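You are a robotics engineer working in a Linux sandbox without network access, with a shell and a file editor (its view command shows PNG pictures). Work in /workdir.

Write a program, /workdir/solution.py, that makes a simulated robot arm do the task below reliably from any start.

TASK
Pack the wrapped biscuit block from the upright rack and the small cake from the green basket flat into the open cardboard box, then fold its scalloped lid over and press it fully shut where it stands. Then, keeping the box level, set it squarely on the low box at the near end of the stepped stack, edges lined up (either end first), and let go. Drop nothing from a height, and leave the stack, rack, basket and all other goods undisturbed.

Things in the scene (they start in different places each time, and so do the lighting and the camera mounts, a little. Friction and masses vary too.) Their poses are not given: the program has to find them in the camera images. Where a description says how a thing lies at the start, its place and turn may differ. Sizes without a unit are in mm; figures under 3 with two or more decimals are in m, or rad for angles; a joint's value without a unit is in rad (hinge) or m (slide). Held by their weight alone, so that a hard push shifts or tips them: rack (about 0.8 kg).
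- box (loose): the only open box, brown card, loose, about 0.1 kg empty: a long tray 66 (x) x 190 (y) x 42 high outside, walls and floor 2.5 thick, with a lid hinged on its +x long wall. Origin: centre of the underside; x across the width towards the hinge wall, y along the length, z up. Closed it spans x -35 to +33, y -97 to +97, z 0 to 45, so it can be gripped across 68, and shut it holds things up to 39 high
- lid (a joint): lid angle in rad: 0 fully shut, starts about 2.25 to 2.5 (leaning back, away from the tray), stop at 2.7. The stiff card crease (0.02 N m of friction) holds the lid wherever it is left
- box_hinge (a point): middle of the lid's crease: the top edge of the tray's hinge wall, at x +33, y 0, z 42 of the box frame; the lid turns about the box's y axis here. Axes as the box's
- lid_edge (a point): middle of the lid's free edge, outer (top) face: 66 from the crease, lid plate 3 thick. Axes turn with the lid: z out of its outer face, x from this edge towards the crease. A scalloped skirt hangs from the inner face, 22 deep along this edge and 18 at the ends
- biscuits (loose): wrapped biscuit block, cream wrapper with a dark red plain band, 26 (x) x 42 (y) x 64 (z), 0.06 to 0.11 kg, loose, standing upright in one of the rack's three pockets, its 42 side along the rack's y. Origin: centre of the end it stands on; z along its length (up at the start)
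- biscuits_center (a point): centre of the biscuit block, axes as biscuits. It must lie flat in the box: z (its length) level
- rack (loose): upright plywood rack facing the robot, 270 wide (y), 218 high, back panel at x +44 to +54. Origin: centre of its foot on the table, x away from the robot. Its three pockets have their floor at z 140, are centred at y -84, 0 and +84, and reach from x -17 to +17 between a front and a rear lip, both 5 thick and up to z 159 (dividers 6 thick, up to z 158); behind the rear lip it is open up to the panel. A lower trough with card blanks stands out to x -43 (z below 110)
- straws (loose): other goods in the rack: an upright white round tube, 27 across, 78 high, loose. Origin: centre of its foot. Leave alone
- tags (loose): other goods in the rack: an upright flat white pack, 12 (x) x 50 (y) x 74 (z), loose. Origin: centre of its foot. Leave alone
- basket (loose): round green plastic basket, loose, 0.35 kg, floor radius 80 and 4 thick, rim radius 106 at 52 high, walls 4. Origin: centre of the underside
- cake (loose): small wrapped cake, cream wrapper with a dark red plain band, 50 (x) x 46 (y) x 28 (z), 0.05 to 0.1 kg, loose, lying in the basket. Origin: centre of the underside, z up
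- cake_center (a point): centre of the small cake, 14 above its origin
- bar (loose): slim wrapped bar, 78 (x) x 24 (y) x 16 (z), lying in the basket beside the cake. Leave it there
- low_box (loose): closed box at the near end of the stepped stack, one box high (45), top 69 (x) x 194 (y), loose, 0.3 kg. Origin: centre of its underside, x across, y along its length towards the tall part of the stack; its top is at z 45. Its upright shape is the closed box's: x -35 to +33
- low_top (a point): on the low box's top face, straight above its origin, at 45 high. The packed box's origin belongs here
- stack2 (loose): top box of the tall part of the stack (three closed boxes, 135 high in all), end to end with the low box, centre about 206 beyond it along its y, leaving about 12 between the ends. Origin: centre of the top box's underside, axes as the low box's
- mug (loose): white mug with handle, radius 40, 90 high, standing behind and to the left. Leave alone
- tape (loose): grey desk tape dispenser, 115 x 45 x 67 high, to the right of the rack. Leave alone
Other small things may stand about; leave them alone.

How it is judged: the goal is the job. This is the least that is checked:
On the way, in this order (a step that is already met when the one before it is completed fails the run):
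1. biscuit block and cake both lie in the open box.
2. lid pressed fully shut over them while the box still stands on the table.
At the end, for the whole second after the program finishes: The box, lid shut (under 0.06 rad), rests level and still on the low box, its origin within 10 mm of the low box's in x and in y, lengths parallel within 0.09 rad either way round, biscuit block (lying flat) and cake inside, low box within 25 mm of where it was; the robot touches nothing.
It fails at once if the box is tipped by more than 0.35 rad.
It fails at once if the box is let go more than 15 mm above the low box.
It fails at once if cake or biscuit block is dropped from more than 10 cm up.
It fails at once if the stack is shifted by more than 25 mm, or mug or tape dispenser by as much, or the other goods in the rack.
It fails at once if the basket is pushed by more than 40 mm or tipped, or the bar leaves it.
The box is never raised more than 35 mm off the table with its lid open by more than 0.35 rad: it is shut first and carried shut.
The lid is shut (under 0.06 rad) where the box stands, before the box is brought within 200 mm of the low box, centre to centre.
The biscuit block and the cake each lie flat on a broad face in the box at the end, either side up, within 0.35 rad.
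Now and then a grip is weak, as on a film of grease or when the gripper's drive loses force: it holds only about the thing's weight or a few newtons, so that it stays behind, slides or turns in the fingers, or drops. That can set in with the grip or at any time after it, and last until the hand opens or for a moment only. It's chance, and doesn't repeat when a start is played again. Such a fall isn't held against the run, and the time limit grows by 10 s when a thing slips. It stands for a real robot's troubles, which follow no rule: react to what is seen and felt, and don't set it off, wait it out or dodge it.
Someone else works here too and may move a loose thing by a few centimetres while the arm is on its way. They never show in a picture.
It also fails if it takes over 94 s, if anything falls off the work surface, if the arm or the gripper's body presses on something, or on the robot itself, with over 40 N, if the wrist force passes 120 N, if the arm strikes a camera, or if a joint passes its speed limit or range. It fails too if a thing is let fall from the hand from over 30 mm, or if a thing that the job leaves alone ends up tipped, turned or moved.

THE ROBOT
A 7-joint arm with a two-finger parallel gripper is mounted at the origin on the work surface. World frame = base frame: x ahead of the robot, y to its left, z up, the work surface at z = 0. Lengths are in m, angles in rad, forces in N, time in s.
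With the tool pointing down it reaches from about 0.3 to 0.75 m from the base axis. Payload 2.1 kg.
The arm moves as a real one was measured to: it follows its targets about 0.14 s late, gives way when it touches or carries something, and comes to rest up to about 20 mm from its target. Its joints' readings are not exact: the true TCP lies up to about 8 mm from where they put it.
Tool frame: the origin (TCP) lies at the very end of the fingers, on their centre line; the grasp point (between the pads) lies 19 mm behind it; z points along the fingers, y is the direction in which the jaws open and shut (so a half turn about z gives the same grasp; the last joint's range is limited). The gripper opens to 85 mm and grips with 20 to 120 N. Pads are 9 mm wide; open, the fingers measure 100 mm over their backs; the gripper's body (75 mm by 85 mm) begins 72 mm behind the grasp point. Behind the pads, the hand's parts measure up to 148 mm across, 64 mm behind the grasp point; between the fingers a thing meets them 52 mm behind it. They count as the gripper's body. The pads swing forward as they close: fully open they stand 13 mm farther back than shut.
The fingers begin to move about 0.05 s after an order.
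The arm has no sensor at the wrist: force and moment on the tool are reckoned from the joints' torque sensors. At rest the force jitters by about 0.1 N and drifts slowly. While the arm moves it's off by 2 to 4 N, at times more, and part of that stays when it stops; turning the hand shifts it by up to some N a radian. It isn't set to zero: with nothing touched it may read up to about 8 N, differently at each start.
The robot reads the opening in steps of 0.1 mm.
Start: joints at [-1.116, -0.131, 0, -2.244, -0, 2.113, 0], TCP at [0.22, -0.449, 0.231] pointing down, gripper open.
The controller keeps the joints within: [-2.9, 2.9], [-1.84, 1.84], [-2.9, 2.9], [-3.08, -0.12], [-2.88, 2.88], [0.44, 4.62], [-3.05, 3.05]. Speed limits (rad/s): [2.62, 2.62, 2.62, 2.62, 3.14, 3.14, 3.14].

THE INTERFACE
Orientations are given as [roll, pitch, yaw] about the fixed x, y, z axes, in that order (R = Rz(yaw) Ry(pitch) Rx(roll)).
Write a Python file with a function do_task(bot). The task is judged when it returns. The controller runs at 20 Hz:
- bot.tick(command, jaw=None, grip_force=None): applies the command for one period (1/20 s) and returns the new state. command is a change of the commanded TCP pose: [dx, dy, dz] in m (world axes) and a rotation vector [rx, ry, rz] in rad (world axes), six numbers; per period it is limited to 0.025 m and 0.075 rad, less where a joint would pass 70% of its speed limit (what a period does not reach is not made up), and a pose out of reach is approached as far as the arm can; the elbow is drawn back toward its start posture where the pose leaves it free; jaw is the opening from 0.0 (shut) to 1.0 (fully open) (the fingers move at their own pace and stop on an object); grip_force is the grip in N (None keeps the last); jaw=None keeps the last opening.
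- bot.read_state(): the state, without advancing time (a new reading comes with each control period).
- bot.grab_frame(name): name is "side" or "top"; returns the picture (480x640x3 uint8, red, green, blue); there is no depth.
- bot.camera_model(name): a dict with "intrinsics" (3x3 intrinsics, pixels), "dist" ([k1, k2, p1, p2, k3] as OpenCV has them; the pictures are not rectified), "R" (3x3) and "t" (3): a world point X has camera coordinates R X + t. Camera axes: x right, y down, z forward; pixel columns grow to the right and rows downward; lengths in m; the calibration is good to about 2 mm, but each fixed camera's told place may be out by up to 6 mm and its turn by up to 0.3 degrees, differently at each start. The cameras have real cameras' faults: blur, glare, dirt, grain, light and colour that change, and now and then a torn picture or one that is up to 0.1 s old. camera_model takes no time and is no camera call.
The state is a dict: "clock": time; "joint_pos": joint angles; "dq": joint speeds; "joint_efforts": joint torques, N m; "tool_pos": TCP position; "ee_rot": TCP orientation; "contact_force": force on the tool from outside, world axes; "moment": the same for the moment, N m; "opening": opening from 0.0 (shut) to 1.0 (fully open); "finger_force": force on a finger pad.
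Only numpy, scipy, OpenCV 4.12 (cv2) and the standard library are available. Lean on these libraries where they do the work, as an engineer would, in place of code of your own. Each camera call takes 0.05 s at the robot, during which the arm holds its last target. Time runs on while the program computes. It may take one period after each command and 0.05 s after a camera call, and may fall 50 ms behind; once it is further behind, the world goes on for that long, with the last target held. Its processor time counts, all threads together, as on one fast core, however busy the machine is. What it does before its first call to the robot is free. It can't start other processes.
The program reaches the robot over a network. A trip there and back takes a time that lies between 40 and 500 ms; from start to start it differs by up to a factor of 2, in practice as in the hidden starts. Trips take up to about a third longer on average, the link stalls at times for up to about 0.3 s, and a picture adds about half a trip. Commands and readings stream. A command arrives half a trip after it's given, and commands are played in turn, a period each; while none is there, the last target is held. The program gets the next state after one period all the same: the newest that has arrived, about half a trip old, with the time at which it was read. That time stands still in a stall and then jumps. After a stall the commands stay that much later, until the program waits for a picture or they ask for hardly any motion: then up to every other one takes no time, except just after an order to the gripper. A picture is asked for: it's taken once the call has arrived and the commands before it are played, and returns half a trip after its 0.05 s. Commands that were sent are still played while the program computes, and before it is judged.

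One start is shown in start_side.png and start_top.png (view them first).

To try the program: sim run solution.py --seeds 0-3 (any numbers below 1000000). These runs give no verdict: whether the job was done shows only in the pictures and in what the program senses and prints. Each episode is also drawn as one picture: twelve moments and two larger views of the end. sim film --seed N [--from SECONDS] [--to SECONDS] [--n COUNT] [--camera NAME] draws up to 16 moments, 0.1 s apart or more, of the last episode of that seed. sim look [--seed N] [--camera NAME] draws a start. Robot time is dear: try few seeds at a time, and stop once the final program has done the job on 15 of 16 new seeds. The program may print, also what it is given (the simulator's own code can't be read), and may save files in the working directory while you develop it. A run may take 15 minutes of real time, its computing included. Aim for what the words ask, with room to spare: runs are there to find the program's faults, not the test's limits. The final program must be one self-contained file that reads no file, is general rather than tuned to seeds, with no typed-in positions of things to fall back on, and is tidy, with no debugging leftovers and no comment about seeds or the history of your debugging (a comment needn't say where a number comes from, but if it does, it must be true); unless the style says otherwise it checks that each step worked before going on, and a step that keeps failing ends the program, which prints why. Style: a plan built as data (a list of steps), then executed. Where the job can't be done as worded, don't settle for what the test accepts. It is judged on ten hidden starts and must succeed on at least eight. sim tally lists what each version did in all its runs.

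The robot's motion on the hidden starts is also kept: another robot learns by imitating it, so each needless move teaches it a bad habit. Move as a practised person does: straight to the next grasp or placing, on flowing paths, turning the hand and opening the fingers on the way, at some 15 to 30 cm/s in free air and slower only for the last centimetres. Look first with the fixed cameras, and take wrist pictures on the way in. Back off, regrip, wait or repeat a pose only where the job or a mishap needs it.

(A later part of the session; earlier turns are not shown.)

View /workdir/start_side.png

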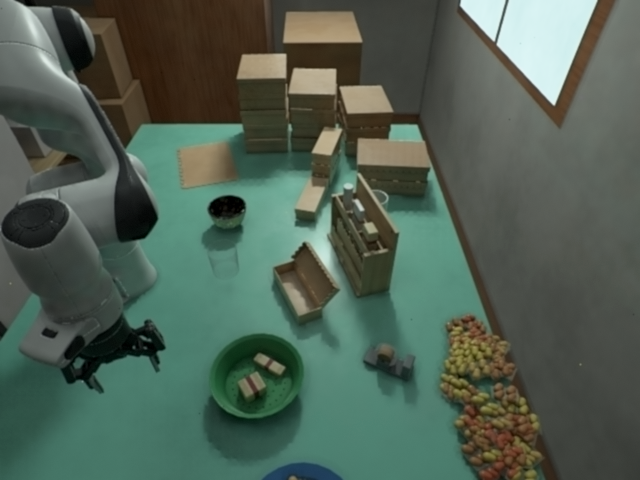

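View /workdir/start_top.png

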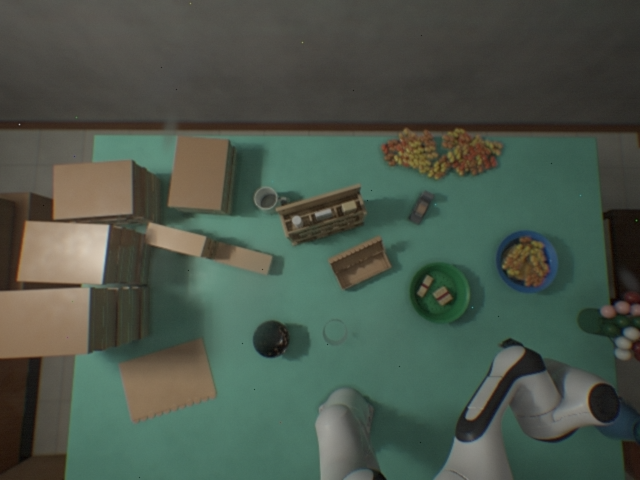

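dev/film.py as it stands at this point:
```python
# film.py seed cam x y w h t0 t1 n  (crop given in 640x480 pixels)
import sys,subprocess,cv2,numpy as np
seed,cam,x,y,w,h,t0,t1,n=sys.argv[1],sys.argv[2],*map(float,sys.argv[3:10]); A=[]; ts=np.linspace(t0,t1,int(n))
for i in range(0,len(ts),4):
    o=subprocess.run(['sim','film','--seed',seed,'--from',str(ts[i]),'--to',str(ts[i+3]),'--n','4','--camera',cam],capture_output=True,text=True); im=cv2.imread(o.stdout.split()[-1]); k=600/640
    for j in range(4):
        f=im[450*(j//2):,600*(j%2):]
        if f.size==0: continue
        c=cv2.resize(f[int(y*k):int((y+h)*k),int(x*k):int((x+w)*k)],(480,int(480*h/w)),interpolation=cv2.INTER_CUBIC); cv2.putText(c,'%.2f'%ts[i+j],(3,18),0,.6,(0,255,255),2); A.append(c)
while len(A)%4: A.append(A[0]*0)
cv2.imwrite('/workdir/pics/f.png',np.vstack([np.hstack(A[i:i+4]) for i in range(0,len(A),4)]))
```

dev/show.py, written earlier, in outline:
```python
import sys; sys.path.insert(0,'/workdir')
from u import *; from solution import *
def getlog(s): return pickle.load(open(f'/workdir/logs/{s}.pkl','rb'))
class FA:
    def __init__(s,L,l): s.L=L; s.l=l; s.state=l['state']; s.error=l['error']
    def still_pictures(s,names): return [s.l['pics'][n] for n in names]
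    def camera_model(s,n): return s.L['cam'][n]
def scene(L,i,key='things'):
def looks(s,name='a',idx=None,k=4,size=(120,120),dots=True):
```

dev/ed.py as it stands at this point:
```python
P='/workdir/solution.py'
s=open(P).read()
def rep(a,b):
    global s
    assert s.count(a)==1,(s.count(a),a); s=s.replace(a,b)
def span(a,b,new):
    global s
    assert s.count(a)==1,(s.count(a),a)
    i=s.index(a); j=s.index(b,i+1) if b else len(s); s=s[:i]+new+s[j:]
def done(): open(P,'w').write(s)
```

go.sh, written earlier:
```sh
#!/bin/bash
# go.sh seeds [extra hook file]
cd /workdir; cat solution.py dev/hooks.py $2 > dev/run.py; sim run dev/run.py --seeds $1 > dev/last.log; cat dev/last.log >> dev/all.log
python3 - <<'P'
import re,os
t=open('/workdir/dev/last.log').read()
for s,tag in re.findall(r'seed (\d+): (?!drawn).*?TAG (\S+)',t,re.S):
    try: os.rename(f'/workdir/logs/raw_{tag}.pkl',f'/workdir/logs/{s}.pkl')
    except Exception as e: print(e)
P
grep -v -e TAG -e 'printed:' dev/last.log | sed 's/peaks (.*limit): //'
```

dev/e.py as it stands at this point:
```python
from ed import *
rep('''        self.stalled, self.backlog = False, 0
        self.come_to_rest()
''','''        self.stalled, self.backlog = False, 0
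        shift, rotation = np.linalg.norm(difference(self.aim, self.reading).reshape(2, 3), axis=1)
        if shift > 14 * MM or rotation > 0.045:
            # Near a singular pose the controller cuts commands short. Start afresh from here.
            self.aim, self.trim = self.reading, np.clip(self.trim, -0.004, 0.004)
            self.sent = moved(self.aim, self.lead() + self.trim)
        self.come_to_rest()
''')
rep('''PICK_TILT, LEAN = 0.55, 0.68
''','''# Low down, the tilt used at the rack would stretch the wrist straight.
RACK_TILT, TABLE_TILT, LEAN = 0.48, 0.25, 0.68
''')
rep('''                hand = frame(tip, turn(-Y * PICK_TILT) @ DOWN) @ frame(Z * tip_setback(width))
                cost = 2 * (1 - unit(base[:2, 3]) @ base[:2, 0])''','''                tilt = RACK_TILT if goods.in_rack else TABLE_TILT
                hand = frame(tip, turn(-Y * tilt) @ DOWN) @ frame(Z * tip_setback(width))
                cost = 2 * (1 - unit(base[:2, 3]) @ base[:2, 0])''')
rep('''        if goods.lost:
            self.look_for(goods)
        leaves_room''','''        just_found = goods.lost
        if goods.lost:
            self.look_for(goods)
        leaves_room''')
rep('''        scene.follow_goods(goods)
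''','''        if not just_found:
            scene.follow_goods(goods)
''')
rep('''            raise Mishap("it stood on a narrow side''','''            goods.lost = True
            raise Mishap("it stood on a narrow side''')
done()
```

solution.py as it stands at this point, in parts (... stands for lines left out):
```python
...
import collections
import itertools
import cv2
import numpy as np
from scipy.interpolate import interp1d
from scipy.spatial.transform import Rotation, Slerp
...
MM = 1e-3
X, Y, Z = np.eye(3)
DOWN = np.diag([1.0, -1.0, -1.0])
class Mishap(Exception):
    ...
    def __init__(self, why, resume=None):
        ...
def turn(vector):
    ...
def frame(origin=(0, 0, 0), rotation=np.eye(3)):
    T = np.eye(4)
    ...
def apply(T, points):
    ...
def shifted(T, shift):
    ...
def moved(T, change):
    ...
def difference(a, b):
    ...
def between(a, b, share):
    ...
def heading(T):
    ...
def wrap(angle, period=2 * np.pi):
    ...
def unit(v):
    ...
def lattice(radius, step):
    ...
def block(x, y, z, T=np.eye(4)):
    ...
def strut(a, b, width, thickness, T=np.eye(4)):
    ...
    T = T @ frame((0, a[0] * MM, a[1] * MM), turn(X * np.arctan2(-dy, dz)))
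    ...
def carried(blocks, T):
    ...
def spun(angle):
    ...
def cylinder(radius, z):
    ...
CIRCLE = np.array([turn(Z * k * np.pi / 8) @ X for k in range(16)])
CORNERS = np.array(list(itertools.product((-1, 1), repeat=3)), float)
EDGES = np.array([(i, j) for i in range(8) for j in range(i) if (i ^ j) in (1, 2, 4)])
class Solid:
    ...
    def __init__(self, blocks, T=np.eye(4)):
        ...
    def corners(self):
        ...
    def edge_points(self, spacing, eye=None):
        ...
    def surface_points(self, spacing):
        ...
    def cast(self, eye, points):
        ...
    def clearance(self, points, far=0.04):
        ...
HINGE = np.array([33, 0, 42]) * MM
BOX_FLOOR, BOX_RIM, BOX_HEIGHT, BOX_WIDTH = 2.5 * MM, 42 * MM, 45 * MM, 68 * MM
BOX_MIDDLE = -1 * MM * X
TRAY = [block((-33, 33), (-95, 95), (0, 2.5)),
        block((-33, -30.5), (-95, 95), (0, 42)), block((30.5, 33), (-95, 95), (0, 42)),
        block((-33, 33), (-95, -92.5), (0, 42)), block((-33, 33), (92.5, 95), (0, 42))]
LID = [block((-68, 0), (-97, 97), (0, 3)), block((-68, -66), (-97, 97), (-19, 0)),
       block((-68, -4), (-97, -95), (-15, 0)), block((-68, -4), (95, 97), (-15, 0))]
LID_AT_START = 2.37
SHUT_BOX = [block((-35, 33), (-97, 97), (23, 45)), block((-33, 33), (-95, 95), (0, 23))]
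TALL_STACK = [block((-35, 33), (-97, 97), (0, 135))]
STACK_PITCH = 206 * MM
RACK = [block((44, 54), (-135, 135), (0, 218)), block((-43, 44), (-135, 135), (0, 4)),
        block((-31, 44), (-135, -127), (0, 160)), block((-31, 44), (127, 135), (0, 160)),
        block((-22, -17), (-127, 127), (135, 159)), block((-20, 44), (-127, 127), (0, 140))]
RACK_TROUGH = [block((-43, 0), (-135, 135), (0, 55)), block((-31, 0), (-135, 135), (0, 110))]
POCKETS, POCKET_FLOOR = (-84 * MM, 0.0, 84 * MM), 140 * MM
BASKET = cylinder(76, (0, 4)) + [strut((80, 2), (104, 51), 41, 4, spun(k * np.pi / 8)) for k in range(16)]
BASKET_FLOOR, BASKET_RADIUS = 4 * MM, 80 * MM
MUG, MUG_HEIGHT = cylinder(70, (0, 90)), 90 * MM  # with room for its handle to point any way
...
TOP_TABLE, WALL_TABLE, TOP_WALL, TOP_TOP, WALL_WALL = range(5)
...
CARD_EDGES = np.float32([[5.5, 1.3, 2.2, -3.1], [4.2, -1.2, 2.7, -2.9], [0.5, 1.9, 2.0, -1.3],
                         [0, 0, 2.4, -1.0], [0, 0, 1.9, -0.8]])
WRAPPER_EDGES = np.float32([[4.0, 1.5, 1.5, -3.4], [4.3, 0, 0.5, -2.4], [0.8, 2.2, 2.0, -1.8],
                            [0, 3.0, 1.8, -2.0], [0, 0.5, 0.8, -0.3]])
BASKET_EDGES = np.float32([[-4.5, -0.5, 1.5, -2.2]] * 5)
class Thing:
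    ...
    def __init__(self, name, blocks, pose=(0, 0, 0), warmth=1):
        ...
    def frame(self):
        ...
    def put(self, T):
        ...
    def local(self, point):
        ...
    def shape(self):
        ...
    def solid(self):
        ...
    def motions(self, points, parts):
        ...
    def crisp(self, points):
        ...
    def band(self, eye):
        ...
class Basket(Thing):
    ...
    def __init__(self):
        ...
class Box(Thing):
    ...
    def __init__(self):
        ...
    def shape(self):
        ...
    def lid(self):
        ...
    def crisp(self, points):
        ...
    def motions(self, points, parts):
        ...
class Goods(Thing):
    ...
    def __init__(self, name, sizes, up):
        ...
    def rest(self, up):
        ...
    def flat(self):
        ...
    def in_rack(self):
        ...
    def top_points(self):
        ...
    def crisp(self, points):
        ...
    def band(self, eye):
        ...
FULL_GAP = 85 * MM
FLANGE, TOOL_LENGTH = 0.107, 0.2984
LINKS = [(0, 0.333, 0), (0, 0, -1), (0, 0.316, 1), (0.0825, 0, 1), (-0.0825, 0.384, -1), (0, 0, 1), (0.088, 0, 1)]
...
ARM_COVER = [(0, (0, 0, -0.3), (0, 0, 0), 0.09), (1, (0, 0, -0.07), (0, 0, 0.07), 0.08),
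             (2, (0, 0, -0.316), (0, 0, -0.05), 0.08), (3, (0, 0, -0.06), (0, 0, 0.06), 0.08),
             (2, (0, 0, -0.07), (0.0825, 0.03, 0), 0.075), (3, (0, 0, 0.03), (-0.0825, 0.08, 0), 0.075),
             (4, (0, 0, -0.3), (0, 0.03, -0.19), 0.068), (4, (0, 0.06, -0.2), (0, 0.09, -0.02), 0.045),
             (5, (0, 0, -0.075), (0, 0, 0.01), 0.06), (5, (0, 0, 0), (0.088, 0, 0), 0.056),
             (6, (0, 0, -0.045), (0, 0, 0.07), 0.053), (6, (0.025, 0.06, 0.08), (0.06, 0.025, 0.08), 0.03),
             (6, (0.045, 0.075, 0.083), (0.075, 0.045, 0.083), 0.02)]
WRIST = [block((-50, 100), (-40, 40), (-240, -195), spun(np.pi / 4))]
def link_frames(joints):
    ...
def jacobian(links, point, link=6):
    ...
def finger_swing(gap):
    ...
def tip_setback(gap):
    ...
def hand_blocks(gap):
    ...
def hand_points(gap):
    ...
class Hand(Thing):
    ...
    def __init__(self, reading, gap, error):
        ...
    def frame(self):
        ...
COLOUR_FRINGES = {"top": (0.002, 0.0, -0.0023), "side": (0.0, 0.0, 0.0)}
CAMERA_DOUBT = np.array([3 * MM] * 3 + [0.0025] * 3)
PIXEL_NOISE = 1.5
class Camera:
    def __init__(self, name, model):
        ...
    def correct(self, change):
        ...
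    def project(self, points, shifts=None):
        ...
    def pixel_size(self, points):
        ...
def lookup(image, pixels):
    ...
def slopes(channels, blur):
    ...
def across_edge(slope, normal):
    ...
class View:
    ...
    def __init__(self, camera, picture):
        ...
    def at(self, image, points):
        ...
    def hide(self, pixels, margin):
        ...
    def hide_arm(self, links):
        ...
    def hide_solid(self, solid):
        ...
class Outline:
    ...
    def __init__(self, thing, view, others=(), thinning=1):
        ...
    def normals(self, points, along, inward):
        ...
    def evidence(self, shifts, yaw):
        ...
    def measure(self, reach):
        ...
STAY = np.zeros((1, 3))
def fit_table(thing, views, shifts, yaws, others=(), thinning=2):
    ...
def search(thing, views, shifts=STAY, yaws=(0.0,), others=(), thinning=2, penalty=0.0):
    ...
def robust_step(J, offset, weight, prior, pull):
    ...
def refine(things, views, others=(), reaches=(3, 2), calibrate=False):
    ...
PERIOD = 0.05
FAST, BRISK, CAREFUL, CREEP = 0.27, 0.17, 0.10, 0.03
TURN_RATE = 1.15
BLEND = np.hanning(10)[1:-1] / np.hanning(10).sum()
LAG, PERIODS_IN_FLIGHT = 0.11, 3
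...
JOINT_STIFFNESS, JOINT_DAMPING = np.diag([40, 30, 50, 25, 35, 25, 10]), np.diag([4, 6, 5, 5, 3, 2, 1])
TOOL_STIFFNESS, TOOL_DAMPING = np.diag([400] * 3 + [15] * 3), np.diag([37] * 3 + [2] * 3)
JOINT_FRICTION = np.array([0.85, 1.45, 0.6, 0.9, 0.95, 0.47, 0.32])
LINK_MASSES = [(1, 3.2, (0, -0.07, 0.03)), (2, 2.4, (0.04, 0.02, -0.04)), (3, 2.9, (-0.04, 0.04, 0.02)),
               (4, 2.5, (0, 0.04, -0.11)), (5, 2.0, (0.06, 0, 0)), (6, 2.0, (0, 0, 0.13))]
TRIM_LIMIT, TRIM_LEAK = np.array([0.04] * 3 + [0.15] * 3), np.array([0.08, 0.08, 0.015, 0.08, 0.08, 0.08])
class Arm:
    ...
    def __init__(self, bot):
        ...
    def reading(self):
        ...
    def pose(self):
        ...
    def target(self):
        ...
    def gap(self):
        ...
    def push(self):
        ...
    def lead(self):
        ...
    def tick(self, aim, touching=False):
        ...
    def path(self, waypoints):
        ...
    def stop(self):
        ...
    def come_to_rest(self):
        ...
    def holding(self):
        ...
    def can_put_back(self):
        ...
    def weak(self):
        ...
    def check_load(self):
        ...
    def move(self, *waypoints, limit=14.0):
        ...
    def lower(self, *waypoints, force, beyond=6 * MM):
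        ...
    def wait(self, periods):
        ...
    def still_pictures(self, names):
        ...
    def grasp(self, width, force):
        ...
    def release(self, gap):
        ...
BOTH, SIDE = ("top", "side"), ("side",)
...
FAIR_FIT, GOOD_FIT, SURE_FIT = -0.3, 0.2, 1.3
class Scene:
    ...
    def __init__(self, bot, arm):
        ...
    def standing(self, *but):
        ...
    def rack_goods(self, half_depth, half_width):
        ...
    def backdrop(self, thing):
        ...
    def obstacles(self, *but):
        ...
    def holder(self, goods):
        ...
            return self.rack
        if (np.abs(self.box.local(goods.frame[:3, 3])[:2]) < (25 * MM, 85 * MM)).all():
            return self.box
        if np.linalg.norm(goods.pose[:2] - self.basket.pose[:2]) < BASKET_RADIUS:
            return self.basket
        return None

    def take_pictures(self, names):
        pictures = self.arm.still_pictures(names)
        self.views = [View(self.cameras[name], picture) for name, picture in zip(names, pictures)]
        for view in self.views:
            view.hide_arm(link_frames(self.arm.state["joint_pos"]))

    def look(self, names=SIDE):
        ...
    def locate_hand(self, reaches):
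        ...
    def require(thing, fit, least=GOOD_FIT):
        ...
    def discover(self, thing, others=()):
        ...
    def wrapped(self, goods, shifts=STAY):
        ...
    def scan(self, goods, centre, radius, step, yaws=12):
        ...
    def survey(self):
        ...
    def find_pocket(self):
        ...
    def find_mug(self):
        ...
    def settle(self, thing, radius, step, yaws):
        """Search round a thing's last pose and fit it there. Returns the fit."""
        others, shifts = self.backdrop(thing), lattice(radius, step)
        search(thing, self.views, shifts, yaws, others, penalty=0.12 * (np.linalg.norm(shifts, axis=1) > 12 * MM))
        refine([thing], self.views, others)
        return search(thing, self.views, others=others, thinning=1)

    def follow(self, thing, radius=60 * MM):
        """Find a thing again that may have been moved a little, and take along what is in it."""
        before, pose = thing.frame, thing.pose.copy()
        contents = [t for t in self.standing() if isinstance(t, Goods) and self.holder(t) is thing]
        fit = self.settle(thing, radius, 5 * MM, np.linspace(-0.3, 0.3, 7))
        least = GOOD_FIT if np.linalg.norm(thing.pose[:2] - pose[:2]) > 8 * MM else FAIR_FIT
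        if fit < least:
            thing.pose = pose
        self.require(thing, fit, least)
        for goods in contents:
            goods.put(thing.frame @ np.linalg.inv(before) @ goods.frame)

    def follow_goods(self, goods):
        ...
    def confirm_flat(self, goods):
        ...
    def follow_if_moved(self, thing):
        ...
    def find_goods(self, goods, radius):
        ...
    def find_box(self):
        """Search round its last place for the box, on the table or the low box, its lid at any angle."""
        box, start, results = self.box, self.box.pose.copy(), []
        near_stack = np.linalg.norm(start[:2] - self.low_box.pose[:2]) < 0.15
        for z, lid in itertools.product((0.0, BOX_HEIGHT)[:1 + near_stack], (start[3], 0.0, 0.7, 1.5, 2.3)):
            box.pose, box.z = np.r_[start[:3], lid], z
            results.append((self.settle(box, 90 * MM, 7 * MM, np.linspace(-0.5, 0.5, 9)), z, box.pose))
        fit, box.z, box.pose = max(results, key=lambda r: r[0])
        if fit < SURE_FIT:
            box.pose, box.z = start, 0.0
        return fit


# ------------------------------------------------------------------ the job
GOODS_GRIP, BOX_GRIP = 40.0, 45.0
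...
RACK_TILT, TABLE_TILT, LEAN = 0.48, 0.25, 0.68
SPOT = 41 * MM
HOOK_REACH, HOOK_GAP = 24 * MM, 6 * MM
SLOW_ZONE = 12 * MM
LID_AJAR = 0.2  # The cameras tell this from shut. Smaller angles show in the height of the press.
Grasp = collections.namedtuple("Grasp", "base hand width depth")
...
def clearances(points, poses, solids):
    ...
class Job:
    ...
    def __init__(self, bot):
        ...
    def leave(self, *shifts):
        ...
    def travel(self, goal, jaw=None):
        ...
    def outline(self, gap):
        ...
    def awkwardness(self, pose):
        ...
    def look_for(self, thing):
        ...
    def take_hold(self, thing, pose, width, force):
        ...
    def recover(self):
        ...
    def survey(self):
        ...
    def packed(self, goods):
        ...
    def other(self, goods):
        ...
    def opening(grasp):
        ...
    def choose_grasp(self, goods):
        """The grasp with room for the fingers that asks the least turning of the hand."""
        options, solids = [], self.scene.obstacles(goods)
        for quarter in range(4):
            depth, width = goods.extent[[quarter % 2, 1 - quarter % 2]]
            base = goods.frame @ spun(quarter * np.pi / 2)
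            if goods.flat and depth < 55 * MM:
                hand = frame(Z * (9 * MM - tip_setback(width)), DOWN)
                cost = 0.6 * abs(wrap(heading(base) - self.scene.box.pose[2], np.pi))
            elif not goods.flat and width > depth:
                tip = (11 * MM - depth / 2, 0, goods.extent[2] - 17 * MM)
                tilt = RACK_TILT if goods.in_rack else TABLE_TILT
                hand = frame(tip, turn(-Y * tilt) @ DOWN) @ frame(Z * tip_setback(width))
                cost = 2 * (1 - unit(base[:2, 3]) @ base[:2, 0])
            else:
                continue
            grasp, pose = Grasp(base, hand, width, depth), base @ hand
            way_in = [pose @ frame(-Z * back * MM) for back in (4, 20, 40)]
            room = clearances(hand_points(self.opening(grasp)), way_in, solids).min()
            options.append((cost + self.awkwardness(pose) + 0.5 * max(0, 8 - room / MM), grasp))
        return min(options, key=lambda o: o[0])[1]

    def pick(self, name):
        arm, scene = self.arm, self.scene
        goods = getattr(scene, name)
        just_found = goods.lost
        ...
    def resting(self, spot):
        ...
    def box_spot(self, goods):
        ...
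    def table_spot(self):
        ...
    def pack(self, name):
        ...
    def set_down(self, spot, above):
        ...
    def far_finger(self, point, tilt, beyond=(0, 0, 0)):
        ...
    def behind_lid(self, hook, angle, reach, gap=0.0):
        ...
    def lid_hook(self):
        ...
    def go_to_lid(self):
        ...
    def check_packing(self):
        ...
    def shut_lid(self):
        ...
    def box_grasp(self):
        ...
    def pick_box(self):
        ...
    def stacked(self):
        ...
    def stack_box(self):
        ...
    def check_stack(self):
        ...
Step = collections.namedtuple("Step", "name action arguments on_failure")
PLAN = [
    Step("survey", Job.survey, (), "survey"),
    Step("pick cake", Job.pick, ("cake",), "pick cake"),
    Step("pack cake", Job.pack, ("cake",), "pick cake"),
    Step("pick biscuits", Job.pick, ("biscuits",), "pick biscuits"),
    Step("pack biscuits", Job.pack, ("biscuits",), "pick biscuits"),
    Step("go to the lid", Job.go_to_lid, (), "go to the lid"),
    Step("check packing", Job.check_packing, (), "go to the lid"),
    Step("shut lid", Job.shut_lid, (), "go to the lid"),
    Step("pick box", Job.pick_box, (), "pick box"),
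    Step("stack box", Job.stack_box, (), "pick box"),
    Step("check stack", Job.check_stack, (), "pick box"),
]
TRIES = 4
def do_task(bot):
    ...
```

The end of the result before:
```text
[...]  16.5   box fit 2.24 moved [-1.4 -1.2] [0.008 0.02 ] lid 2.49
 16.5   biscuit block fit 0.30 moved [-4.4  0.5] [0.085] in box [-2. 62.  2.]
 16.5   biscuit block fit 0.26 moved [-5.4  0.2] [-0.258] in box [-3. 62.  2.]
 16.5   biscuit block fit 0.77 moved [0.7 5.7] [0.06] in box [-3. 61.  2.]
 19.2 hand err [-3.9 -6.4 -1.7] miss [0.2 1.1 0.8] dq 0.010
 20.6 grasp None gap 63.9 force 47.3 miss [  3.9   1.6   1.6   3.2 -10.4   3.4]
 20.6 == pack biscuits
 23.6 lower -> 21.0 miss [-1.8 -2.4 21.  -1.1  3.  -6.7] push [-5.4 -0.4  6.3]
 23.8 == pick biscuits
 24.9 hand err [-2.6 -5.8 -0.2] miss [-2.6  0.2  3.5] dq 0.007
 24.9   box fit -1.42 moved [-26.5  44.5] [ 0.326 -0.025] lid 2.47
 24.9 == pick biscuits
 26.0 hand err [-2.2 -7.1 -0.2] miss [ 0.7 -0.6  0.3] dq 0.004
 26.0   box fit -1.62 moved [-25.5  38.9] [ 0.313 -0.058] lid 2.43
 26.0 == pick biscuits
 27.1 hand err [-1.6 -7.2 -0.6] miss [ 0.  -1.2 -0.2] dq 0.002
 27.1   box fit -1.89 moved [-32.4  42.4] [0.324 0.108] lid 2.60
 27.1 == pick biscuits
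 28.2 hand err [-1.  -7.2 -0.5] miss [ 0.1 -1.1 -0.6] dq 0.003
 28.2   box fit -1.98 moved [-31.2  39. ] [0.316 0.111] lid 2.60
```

```bash
cd /workdir/dev && export OMP_NUM_THREADS=1 OPENBLAS_NUM_THREADS=1 && python3 film.py 4 side 230 150 180 180 16.5 24.5 16; python3 -c "
from show import *
looks(4,idx=range(5,8),k=4,size=(120,120))"
```

View /workdir/pics/f.png

View /workdir/pics/a.png

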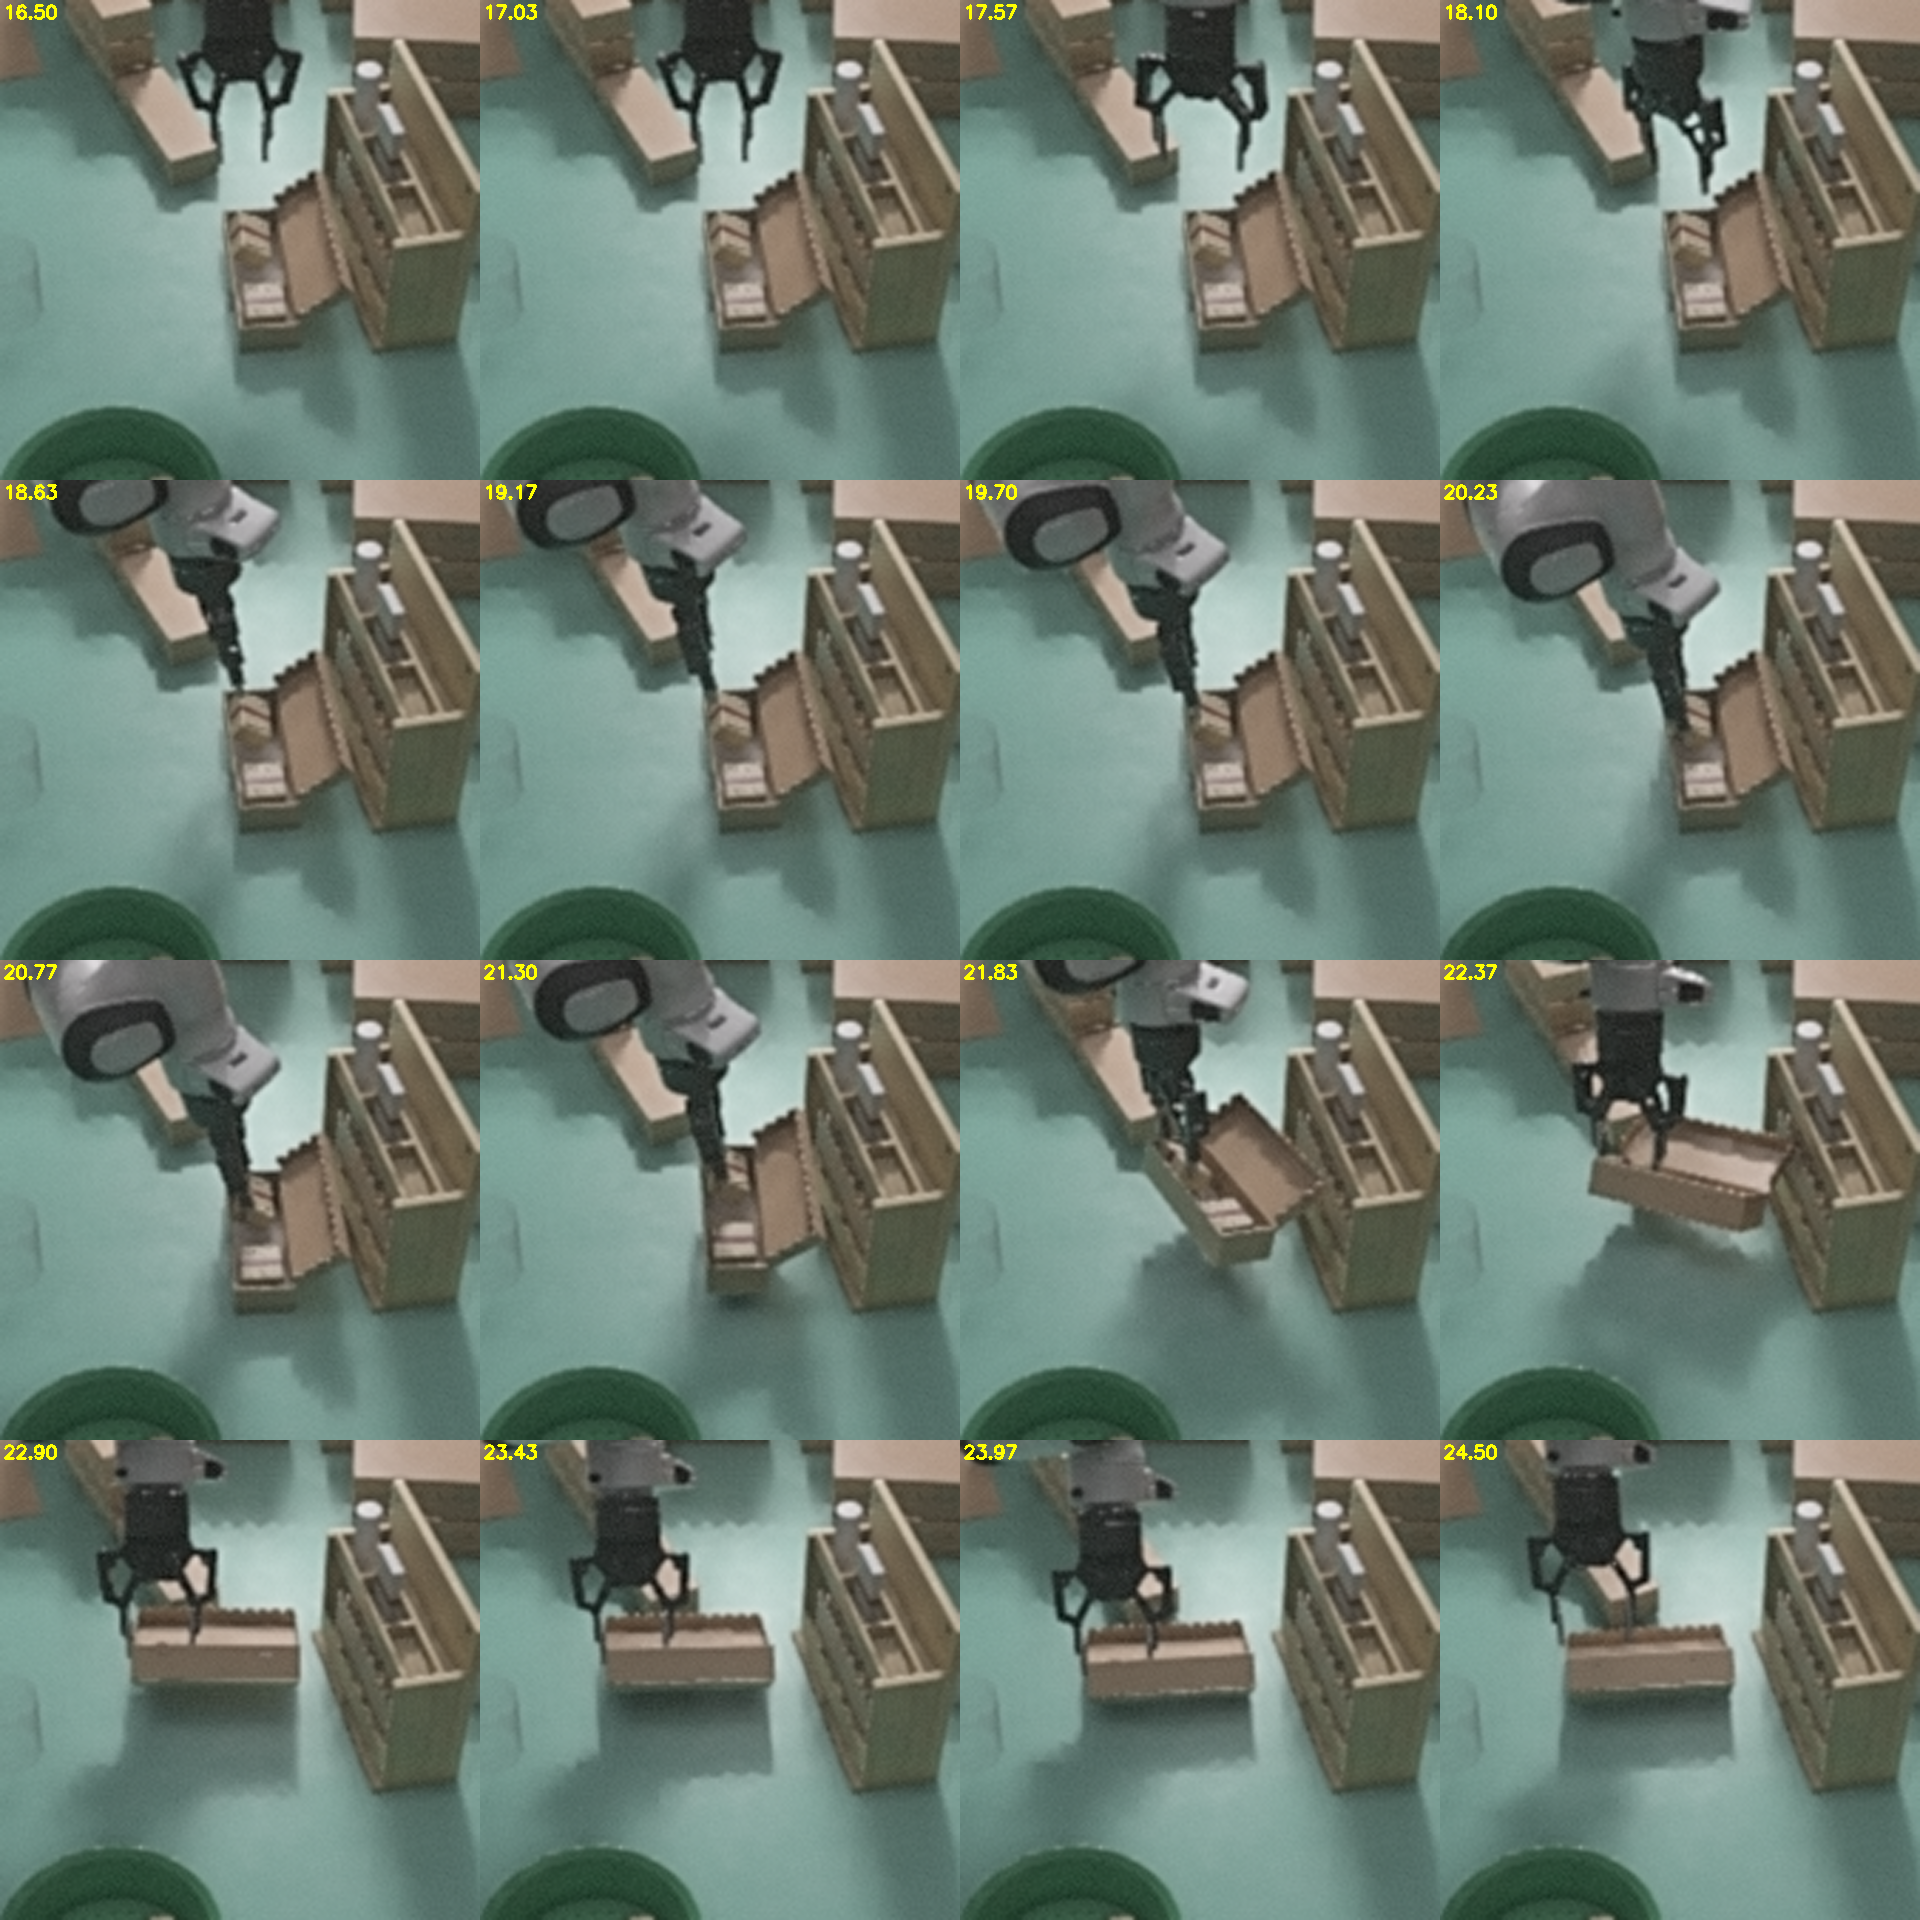

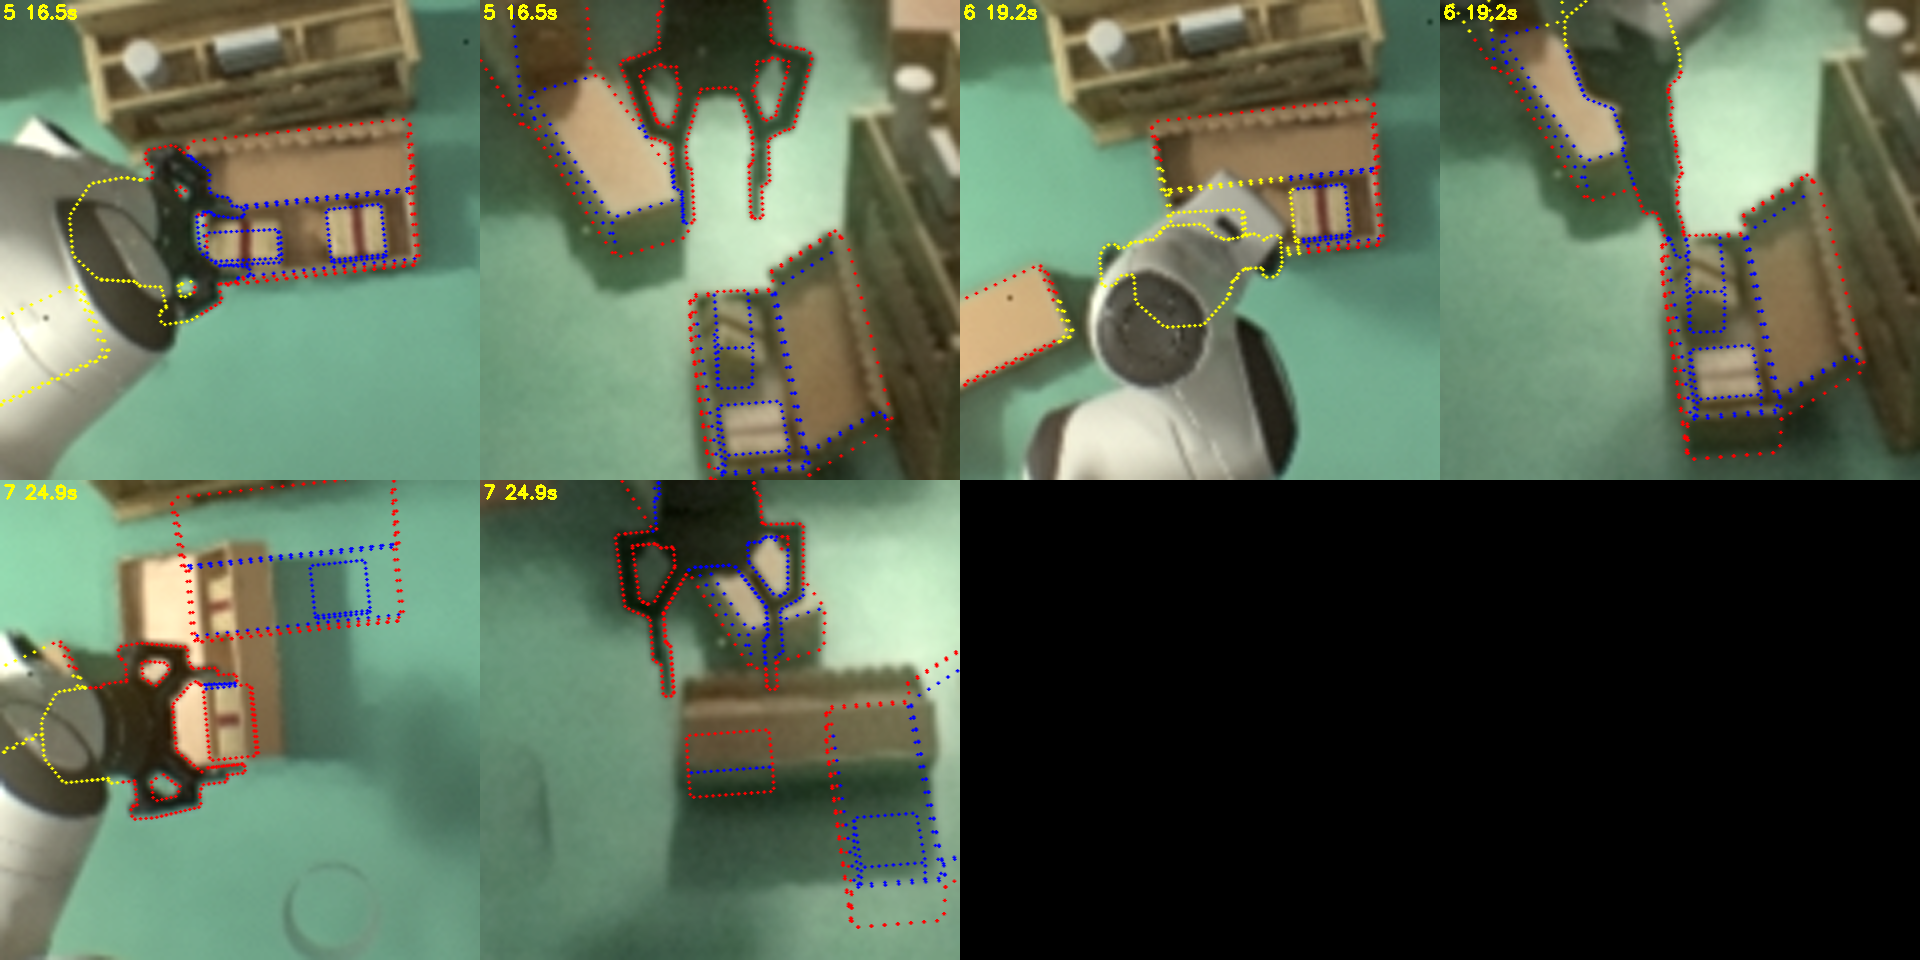

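```bash
cd /workdir/dev && export OMP_NUM_THREADS=1 OPENBLAS_NUM_THREADS=1 && cat > e.py <<'E'
from ed import *
rep('''            room = clearances(hand_points(self.opening(grasp)), way_in, solids).min()
            options.append((cost + self.awkwardness(pose) + 0.5 * max(0, 8 - room / MM), grasp))
        return min''','''            room = clearances(hand_points(self.opening(grasp)), way_in, solids).min()
            pads = apply(pose, [(0, side * (width / 2 + 3 * MM), 0) for side in (1, -1)])
            over_wall = (np.abs(self.scene.box.local(pads)[:, :2]) > (30.5 * MM, 92.5 * MM)).any()
            if not (self.scene.holder(goods) is self.scene.box and over_wall and pose[2, 3] < BOX_RIM):
                options.append((cost + self.awkwardness(pose) + 0.5 * max(0, 8 - room / MM), grasp))
        if not options:
            raise Mishap(f"the {goods.name} lies too close to the tray's wall to be gripped")
        return min''')
rep('''        before, pose = thing.frame, thing.pose.copy()
        contents = [t for t in self.standing() if isinstance(t, Goods) and self.holder(t) is thing]
        fit = self.settle(thing, radius, 5 * MM, np.linspace(-0.3, 0.3, 7))
''','''        pose, contents = thing.pose.copy(), self.contents(thing)
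        fit = self.settle(thing, 60 * MM, 5 * MM, np.linspace(-0.3, 0.3, 7))
''')
rep('def follow(self, thing, radius=60 * MM):','def follow(self, thing):')
rep('''        for goods in contents:
            goods.put(thing.frame @ np.linalg.inv(before) @ goods.frame)
''','''        for goods, place in contents:
            goods.put(thing.frame @ place)
''')
rep('''    def take_pictures(self, names):''','''    def contents(self, thing):
        """The goods in a thing, and their frames in its frame."""
        return [(t, np.linalg.inv(thing.frame) @ t.frame)
                for t in self.standing() if isinstance(t, Goods) and self.holder(t) is thing]

    def take_pictures(self, names):''')
rep('''        box, start, results = self.box, self.box.pose.copy(), []
''','''        box, start, contents, results = self.box, self.box.pose.copy(), self.contents(self.box), []
''')
rep('''            box.pose, box.z = start, 0.0
        return fit
''','''            box.pose, box.z = start, 0.0
        for goods, place in contents:
            goods.put(box.frame @ place)
        return fit
''')
rep('''        just_found = goods.lost
        if goods.lost:
            self.look_for(goods)
''','''        just_found = goods.lost
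        for thing in (scene.box, goods):
            if thing.lost:
                self.look_for(thing)
''')
done()
E
python3 e.py
(cat inj.py; echo "FAULTS=[('box',lambda d,j:hz(d)>.08),('box',lambda d,j:np.linalg.norm(j.arm.pose[:2,3]-j.scene.low_box.pose[:2])<.06)]") > i1.py
./go.sh 11 dev/i1.py; python3 show.py 11 | grep -v 'biscuit block fit -'
```

```text
seed 11: ran (35.13 s, 1.03 s of it while the program computed)
  {'wrist_N': 37.1, 'joint_speed': 0.5}
    24.7 s, stack box: it slipped out of the fingers
    33.5 s, check stack: the hand bumped into something
    33.6 s, pick box: the hand bumped into something
    33.7 s, pick box: the hand bumped into something
    33.7 s, pick box: the hand bumped into something
    33.8 s, pick box: the hand bumped into something
    giving up: 'pick box' failed 4 times
seed 11 drawn, picture: /workdir/pics/film_33_11.png
1 run
seed 11
  0.0 == survey
  0.4 hand err [-5.2 -3.1  0.5] miss [ 0. -0.  0.] dq 0.003
  0.4 == pick cake
  2.9 hand err [-7.4 -3.5 -0.9] miss [-0.1 -1.1 -2.3] dq 0.087
  2.9   bar fit 3.92 moved [ 0.1 -0.1] [-0.002]
  2.9   cake fit 1.95 moved [-0.3  0.4] [0.022]
  4.5 grasp None gap 48.0 force 43.1 miss [ 0.6 -0.8  0.4 -2.8  0.6  1.5]
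  4.5 == pack cake
  7.7 hand err [-5.7 -3.8 -0.5] miss [-0.3  1.2 -1.1] dq 0.062
  7.7   box fit 0.54 moved [-1.6 -0.4] [0.008 0.027] lid 2.31
  8.7 lower -> 7.7 miss [0.  0.4 7.7 2.4 2.  1.8] push [-5.3  1.   7.5]
  8.9 == pick biscuits
 10.9 hand err [-5.6 -4.5 -0.5] miss [ 0.9  1.7 -4.3] dq 0.041
 10.9   rack fit 1.51 moved [0.1 0.1] [0.002]
 10.9   biscuit block fit 3.25 moved [-0.1  1.2] [0.024]
 12.5 grasp None gap 40.2 force 41.4 miss [ 1.3 -0.5  0.7 -2.  -2.2  1.4]
 12.5 == pack biscuits
 15.3 hand err [-4.3 -5.5 -0.8] miss [-1.3  0.1 -4.3] dq 0.090
 15.3   box fit 0.64 moved [-0.4 -2.1] [0.    0.005] lid 2.31
 16.7 lower -> -0.2 miss [ 0.4 -0.4 -0.2 -0.3  0.4  0.8] push [-1.9  1.   7.7]
 16.9 == go to the lid
 18.1 hand err [-6.3 -4.9 -0.6] miss [ 2.  -0.6 -7.6] dq 0.064
 18.1   box fit 1.35 moved [1.2 1.5] [-0.01  -0.021] lid 2.29
 18.1 == check packing
 18.1   confirm cake True [ 0.81 -1.08 -0.03 -0.29  1.57] in box [  0. -41.   2.]
 18.1   confirm biscuit block True [ 0.87 -0.59 -0.26  0.05  1.96] in box [-2. 41.  2.]
 18.1 == shut lid
 20.9 lower -> 0.9 miss [ 1.5 -0.1  0.9 -0.2  1.   0.8] push [-8.8  1.1 16.4]
 20.9 == pick box
 21.8 hand err [-6.3 -4.7 -0.3] miss [-0.1  0.5 -4.5] dq 0.038
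 21.8   box fit 1.69 moved [ 1.3 -0.7] [-0.006  0.062] lid 0.06
 23.2 grasp None gap 66.8 force 49.8 miss [-0.5 -0.2  0.4 -0.1  0.6 -0.4]
 23.2 == stack box
 24.2 INJECT box at [0.507 0.038 0.07 ]
 25.0 == pick box
 26.1 hand err [-2.6 -6.2 -1.1] miss [-0.4 -1.9 -0.2] dq 0.015
 26.1   box fit 4.72 moved [ -2.3 -48.6] [-0.042 -0.062] lid 0.00
 26.1   box fit 4.72 moved [ -2.3 -48.7] [-0.041 -0.006] lid -0.01
 26.1   box fit 3.51 moved [ -3.1 -49. ] [-0.032 -0.054] lid 0.65
 26.1   box fit 4.04 moved [ -3.7 -49.5] [-0.033 -0.033] lid 1.47
 26.1   box fit 1.39 moved [ -2.2 -50.3] [-0.036 -0.045] lid 2.25
 27.3 hand err [-4.2 -5.8 -0.5] miss [ 1.4  2.3 -1.5] dq 0.008
 27.3   box fit 1.25 moved [-0.7 -0.1] [0.013 0.037] lid 0.03
 28.7 grasp None gap 66.8 force 49.9 miss [ 1.9 -0.3  1.5 -0.5 -1.9  0.1]
 28.7 == stack box
 30.3 INJECT box at [0.502 0.333 0.072]
 30.8 hand err [-2.1 -6.5 -0.8] miss [ 1.8 -0.4  1. ] dq 0.005
 30.8   low box fit 0.16 moved [ 0.5 -1.1] [-0.022]
 31.0 lower -> 24.7 miss [ 11.4 -19.5  24.7   4.2   1.5   1. ] push [-2.2 -1.2  9.8]
 33.2 lower -> 24.5 miss [  9.6 -17.7  24.5 -12.9  -9.6  -1.3] push [ 0.6 -1.7  3.7]
 33.5 == check stack
 33.5 == pick box
 33.6 == pick box
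 33.7 == pick box
 33.7 == pick box
```

```bash
cd /workdir/dev && export OMP_NUM_THREADS=1 OPENBLAS_NUM_THREADS=1 && python3 - <<'E'
from show import *
T=getlog(11)['ticks']
for x in T:
    s=x[0]
    if 7.9<s['clock']<9.2: print('%.3f'%s['clock'],np.round((s['tool_pos']+x[3])*1e3,1),np.round((x[1][2,3]+x[3][2])*1e3,1),np.round(s['contact_force'],1),round(s['finger_force'],1),round(s['opening']*85,1),np.round(s['moment'],2))
E
python3 film.py 11 side 270 220 100 100 7.9 9.3 8
```

View /workdir/pics/f.png

```text
7.942 [499.4 -80.1  70.1] 66.2 [ 0.3  0.6 -1.1] 46.6 47.4 [-0.01  0.12  0.02]
7.992 [499.9 -80.   69.5] 62.5 [-0.2  0.3 -1.3] 46.6 47.4 [-0.    0.16  0.01]
8.042 [501.1 -79.8  68.6] 58.1 [-0.2  1.  -0.5] 46.6 47.4 [-0.01  0.11  0.03]
8.092 [502.8 -79.9  67.1] 53.4 [ 1.   1.5 -0.3] 46.6 47.4 [-0.01  0.1   0.06]
8.142 [504.7 -80.2  64.7] 48.5 [ 1.   0.6 -0.9] 46.6 47.4 [-0.01  0.1   0.01]
8.192 [506.4 -80.8  61.5] 43.6 [ 1.2  1.4 -0.3] 46.6 47.4 [-0.02  0.07  0.06]
8.242 [507.6 -81.4  57.5] 38.6 [ 0.1  0.6 -0.2] 46.6 47.4 [-0.01  0.03  0.04]
8.283 [508.3 -81.8  53.7] 33.6 [ 1.1 -0.4  0.8] 46.6 47.4 [ 0.02  0.   -0.02]
8.342 [508.7 -82.3  48. ] 29.0 [ 0.2  1.2 -0.9] 46.6 47.4 [-0.04  0.06  0.07]
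8.392 [508.8 -82.5  42.8] 24.9 [-0.7  0.9 -0.8] 46.6 47.4 [-0.04  0.04  0.07]
8.442 [508.7 -82.6  37.6] 21.6 [-1.2  0.5 -1.1] 46.6 47.4 [-0.03  0.05  0.05]
8.492 [508.7 -82.5  32.7] 19.0 [ 1.1  2.  -1.7] 46.6 47.4 [-0.06  0.13  0.09]
8.542 [508.6 -82.3  28.1] 17.0 [-0.4  1.5 -2. ] 46.6 47.4 [-0.04  0.1   0.09]
8.592 [508.6 -82.1  24.1] 15.4 [-0.2  2.1 -1.5] 46.6 47.4 [-0.04  0.08  0.11]
8.642 [508.6 -81.8  20.8] 13.8 [-0.4  2.1 -2.4] 46.6 47.4 [-0.05  0.12  0.11]
8.692 [508.6 -81.5  18.1] 12.3 [ 0.   2.2 -1.7] 46.6 47.4 [-0.03  0.1   0.11]
8.742 [508.6 -81.3  16.1] 10.8 [-5.1  1.7  6.9] 47.5 47.4 [0.02 1.19 0.04]
8.792 [508.5 -81.3  15.9] 16.1 [-5.   1.9  7.5] 47.4 47.4 [-0.03  1.22  0.07]
8.842 [508.5 -81.3  15.8] 16.1 [-4.8  2.4  7.8] 47.5 47.4 [0.25 1.22 0.07]
8.892 [508.7 -81.3  15.8] 16.1 [-0.9  1.4 -0.6] 0.0 51.0 [-0.    0.11  0.08]
8.942 [508.8 -81.4  15.7] 16.1 [-0.4  1.1 -0.9] 0.0 56.1 [-0.01  0.08  0.06]
8.992 [508.8 -81.6  15.6] 16.3 [-0.7  0.9 -0.7] 0.0 56.3 [-0.01  0.08  0.06]
9.042 [508.8 -81.8  15.6] 17.3 [-0.6  0.7 -0.7] 0.0 56.3 [-0.    0.08  0.04]
9.092 [508.7 -82.1  15.6] 19.7 [-0.6  0.9 -0.5] 0.0 56.3 [-0.01  0.07  0.05]
9.142 [508.7 -82.1  15.6] 24.0 [-0.5  0.8 -0.5] 0.0 56.3 [-0.02  0.08  0.05]
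9.192 [508.8 -81.8  15.9] 30.1 [-0.4  0.5 -1.1] 0.0 56.3 [-0.    0.06  0.04]
```

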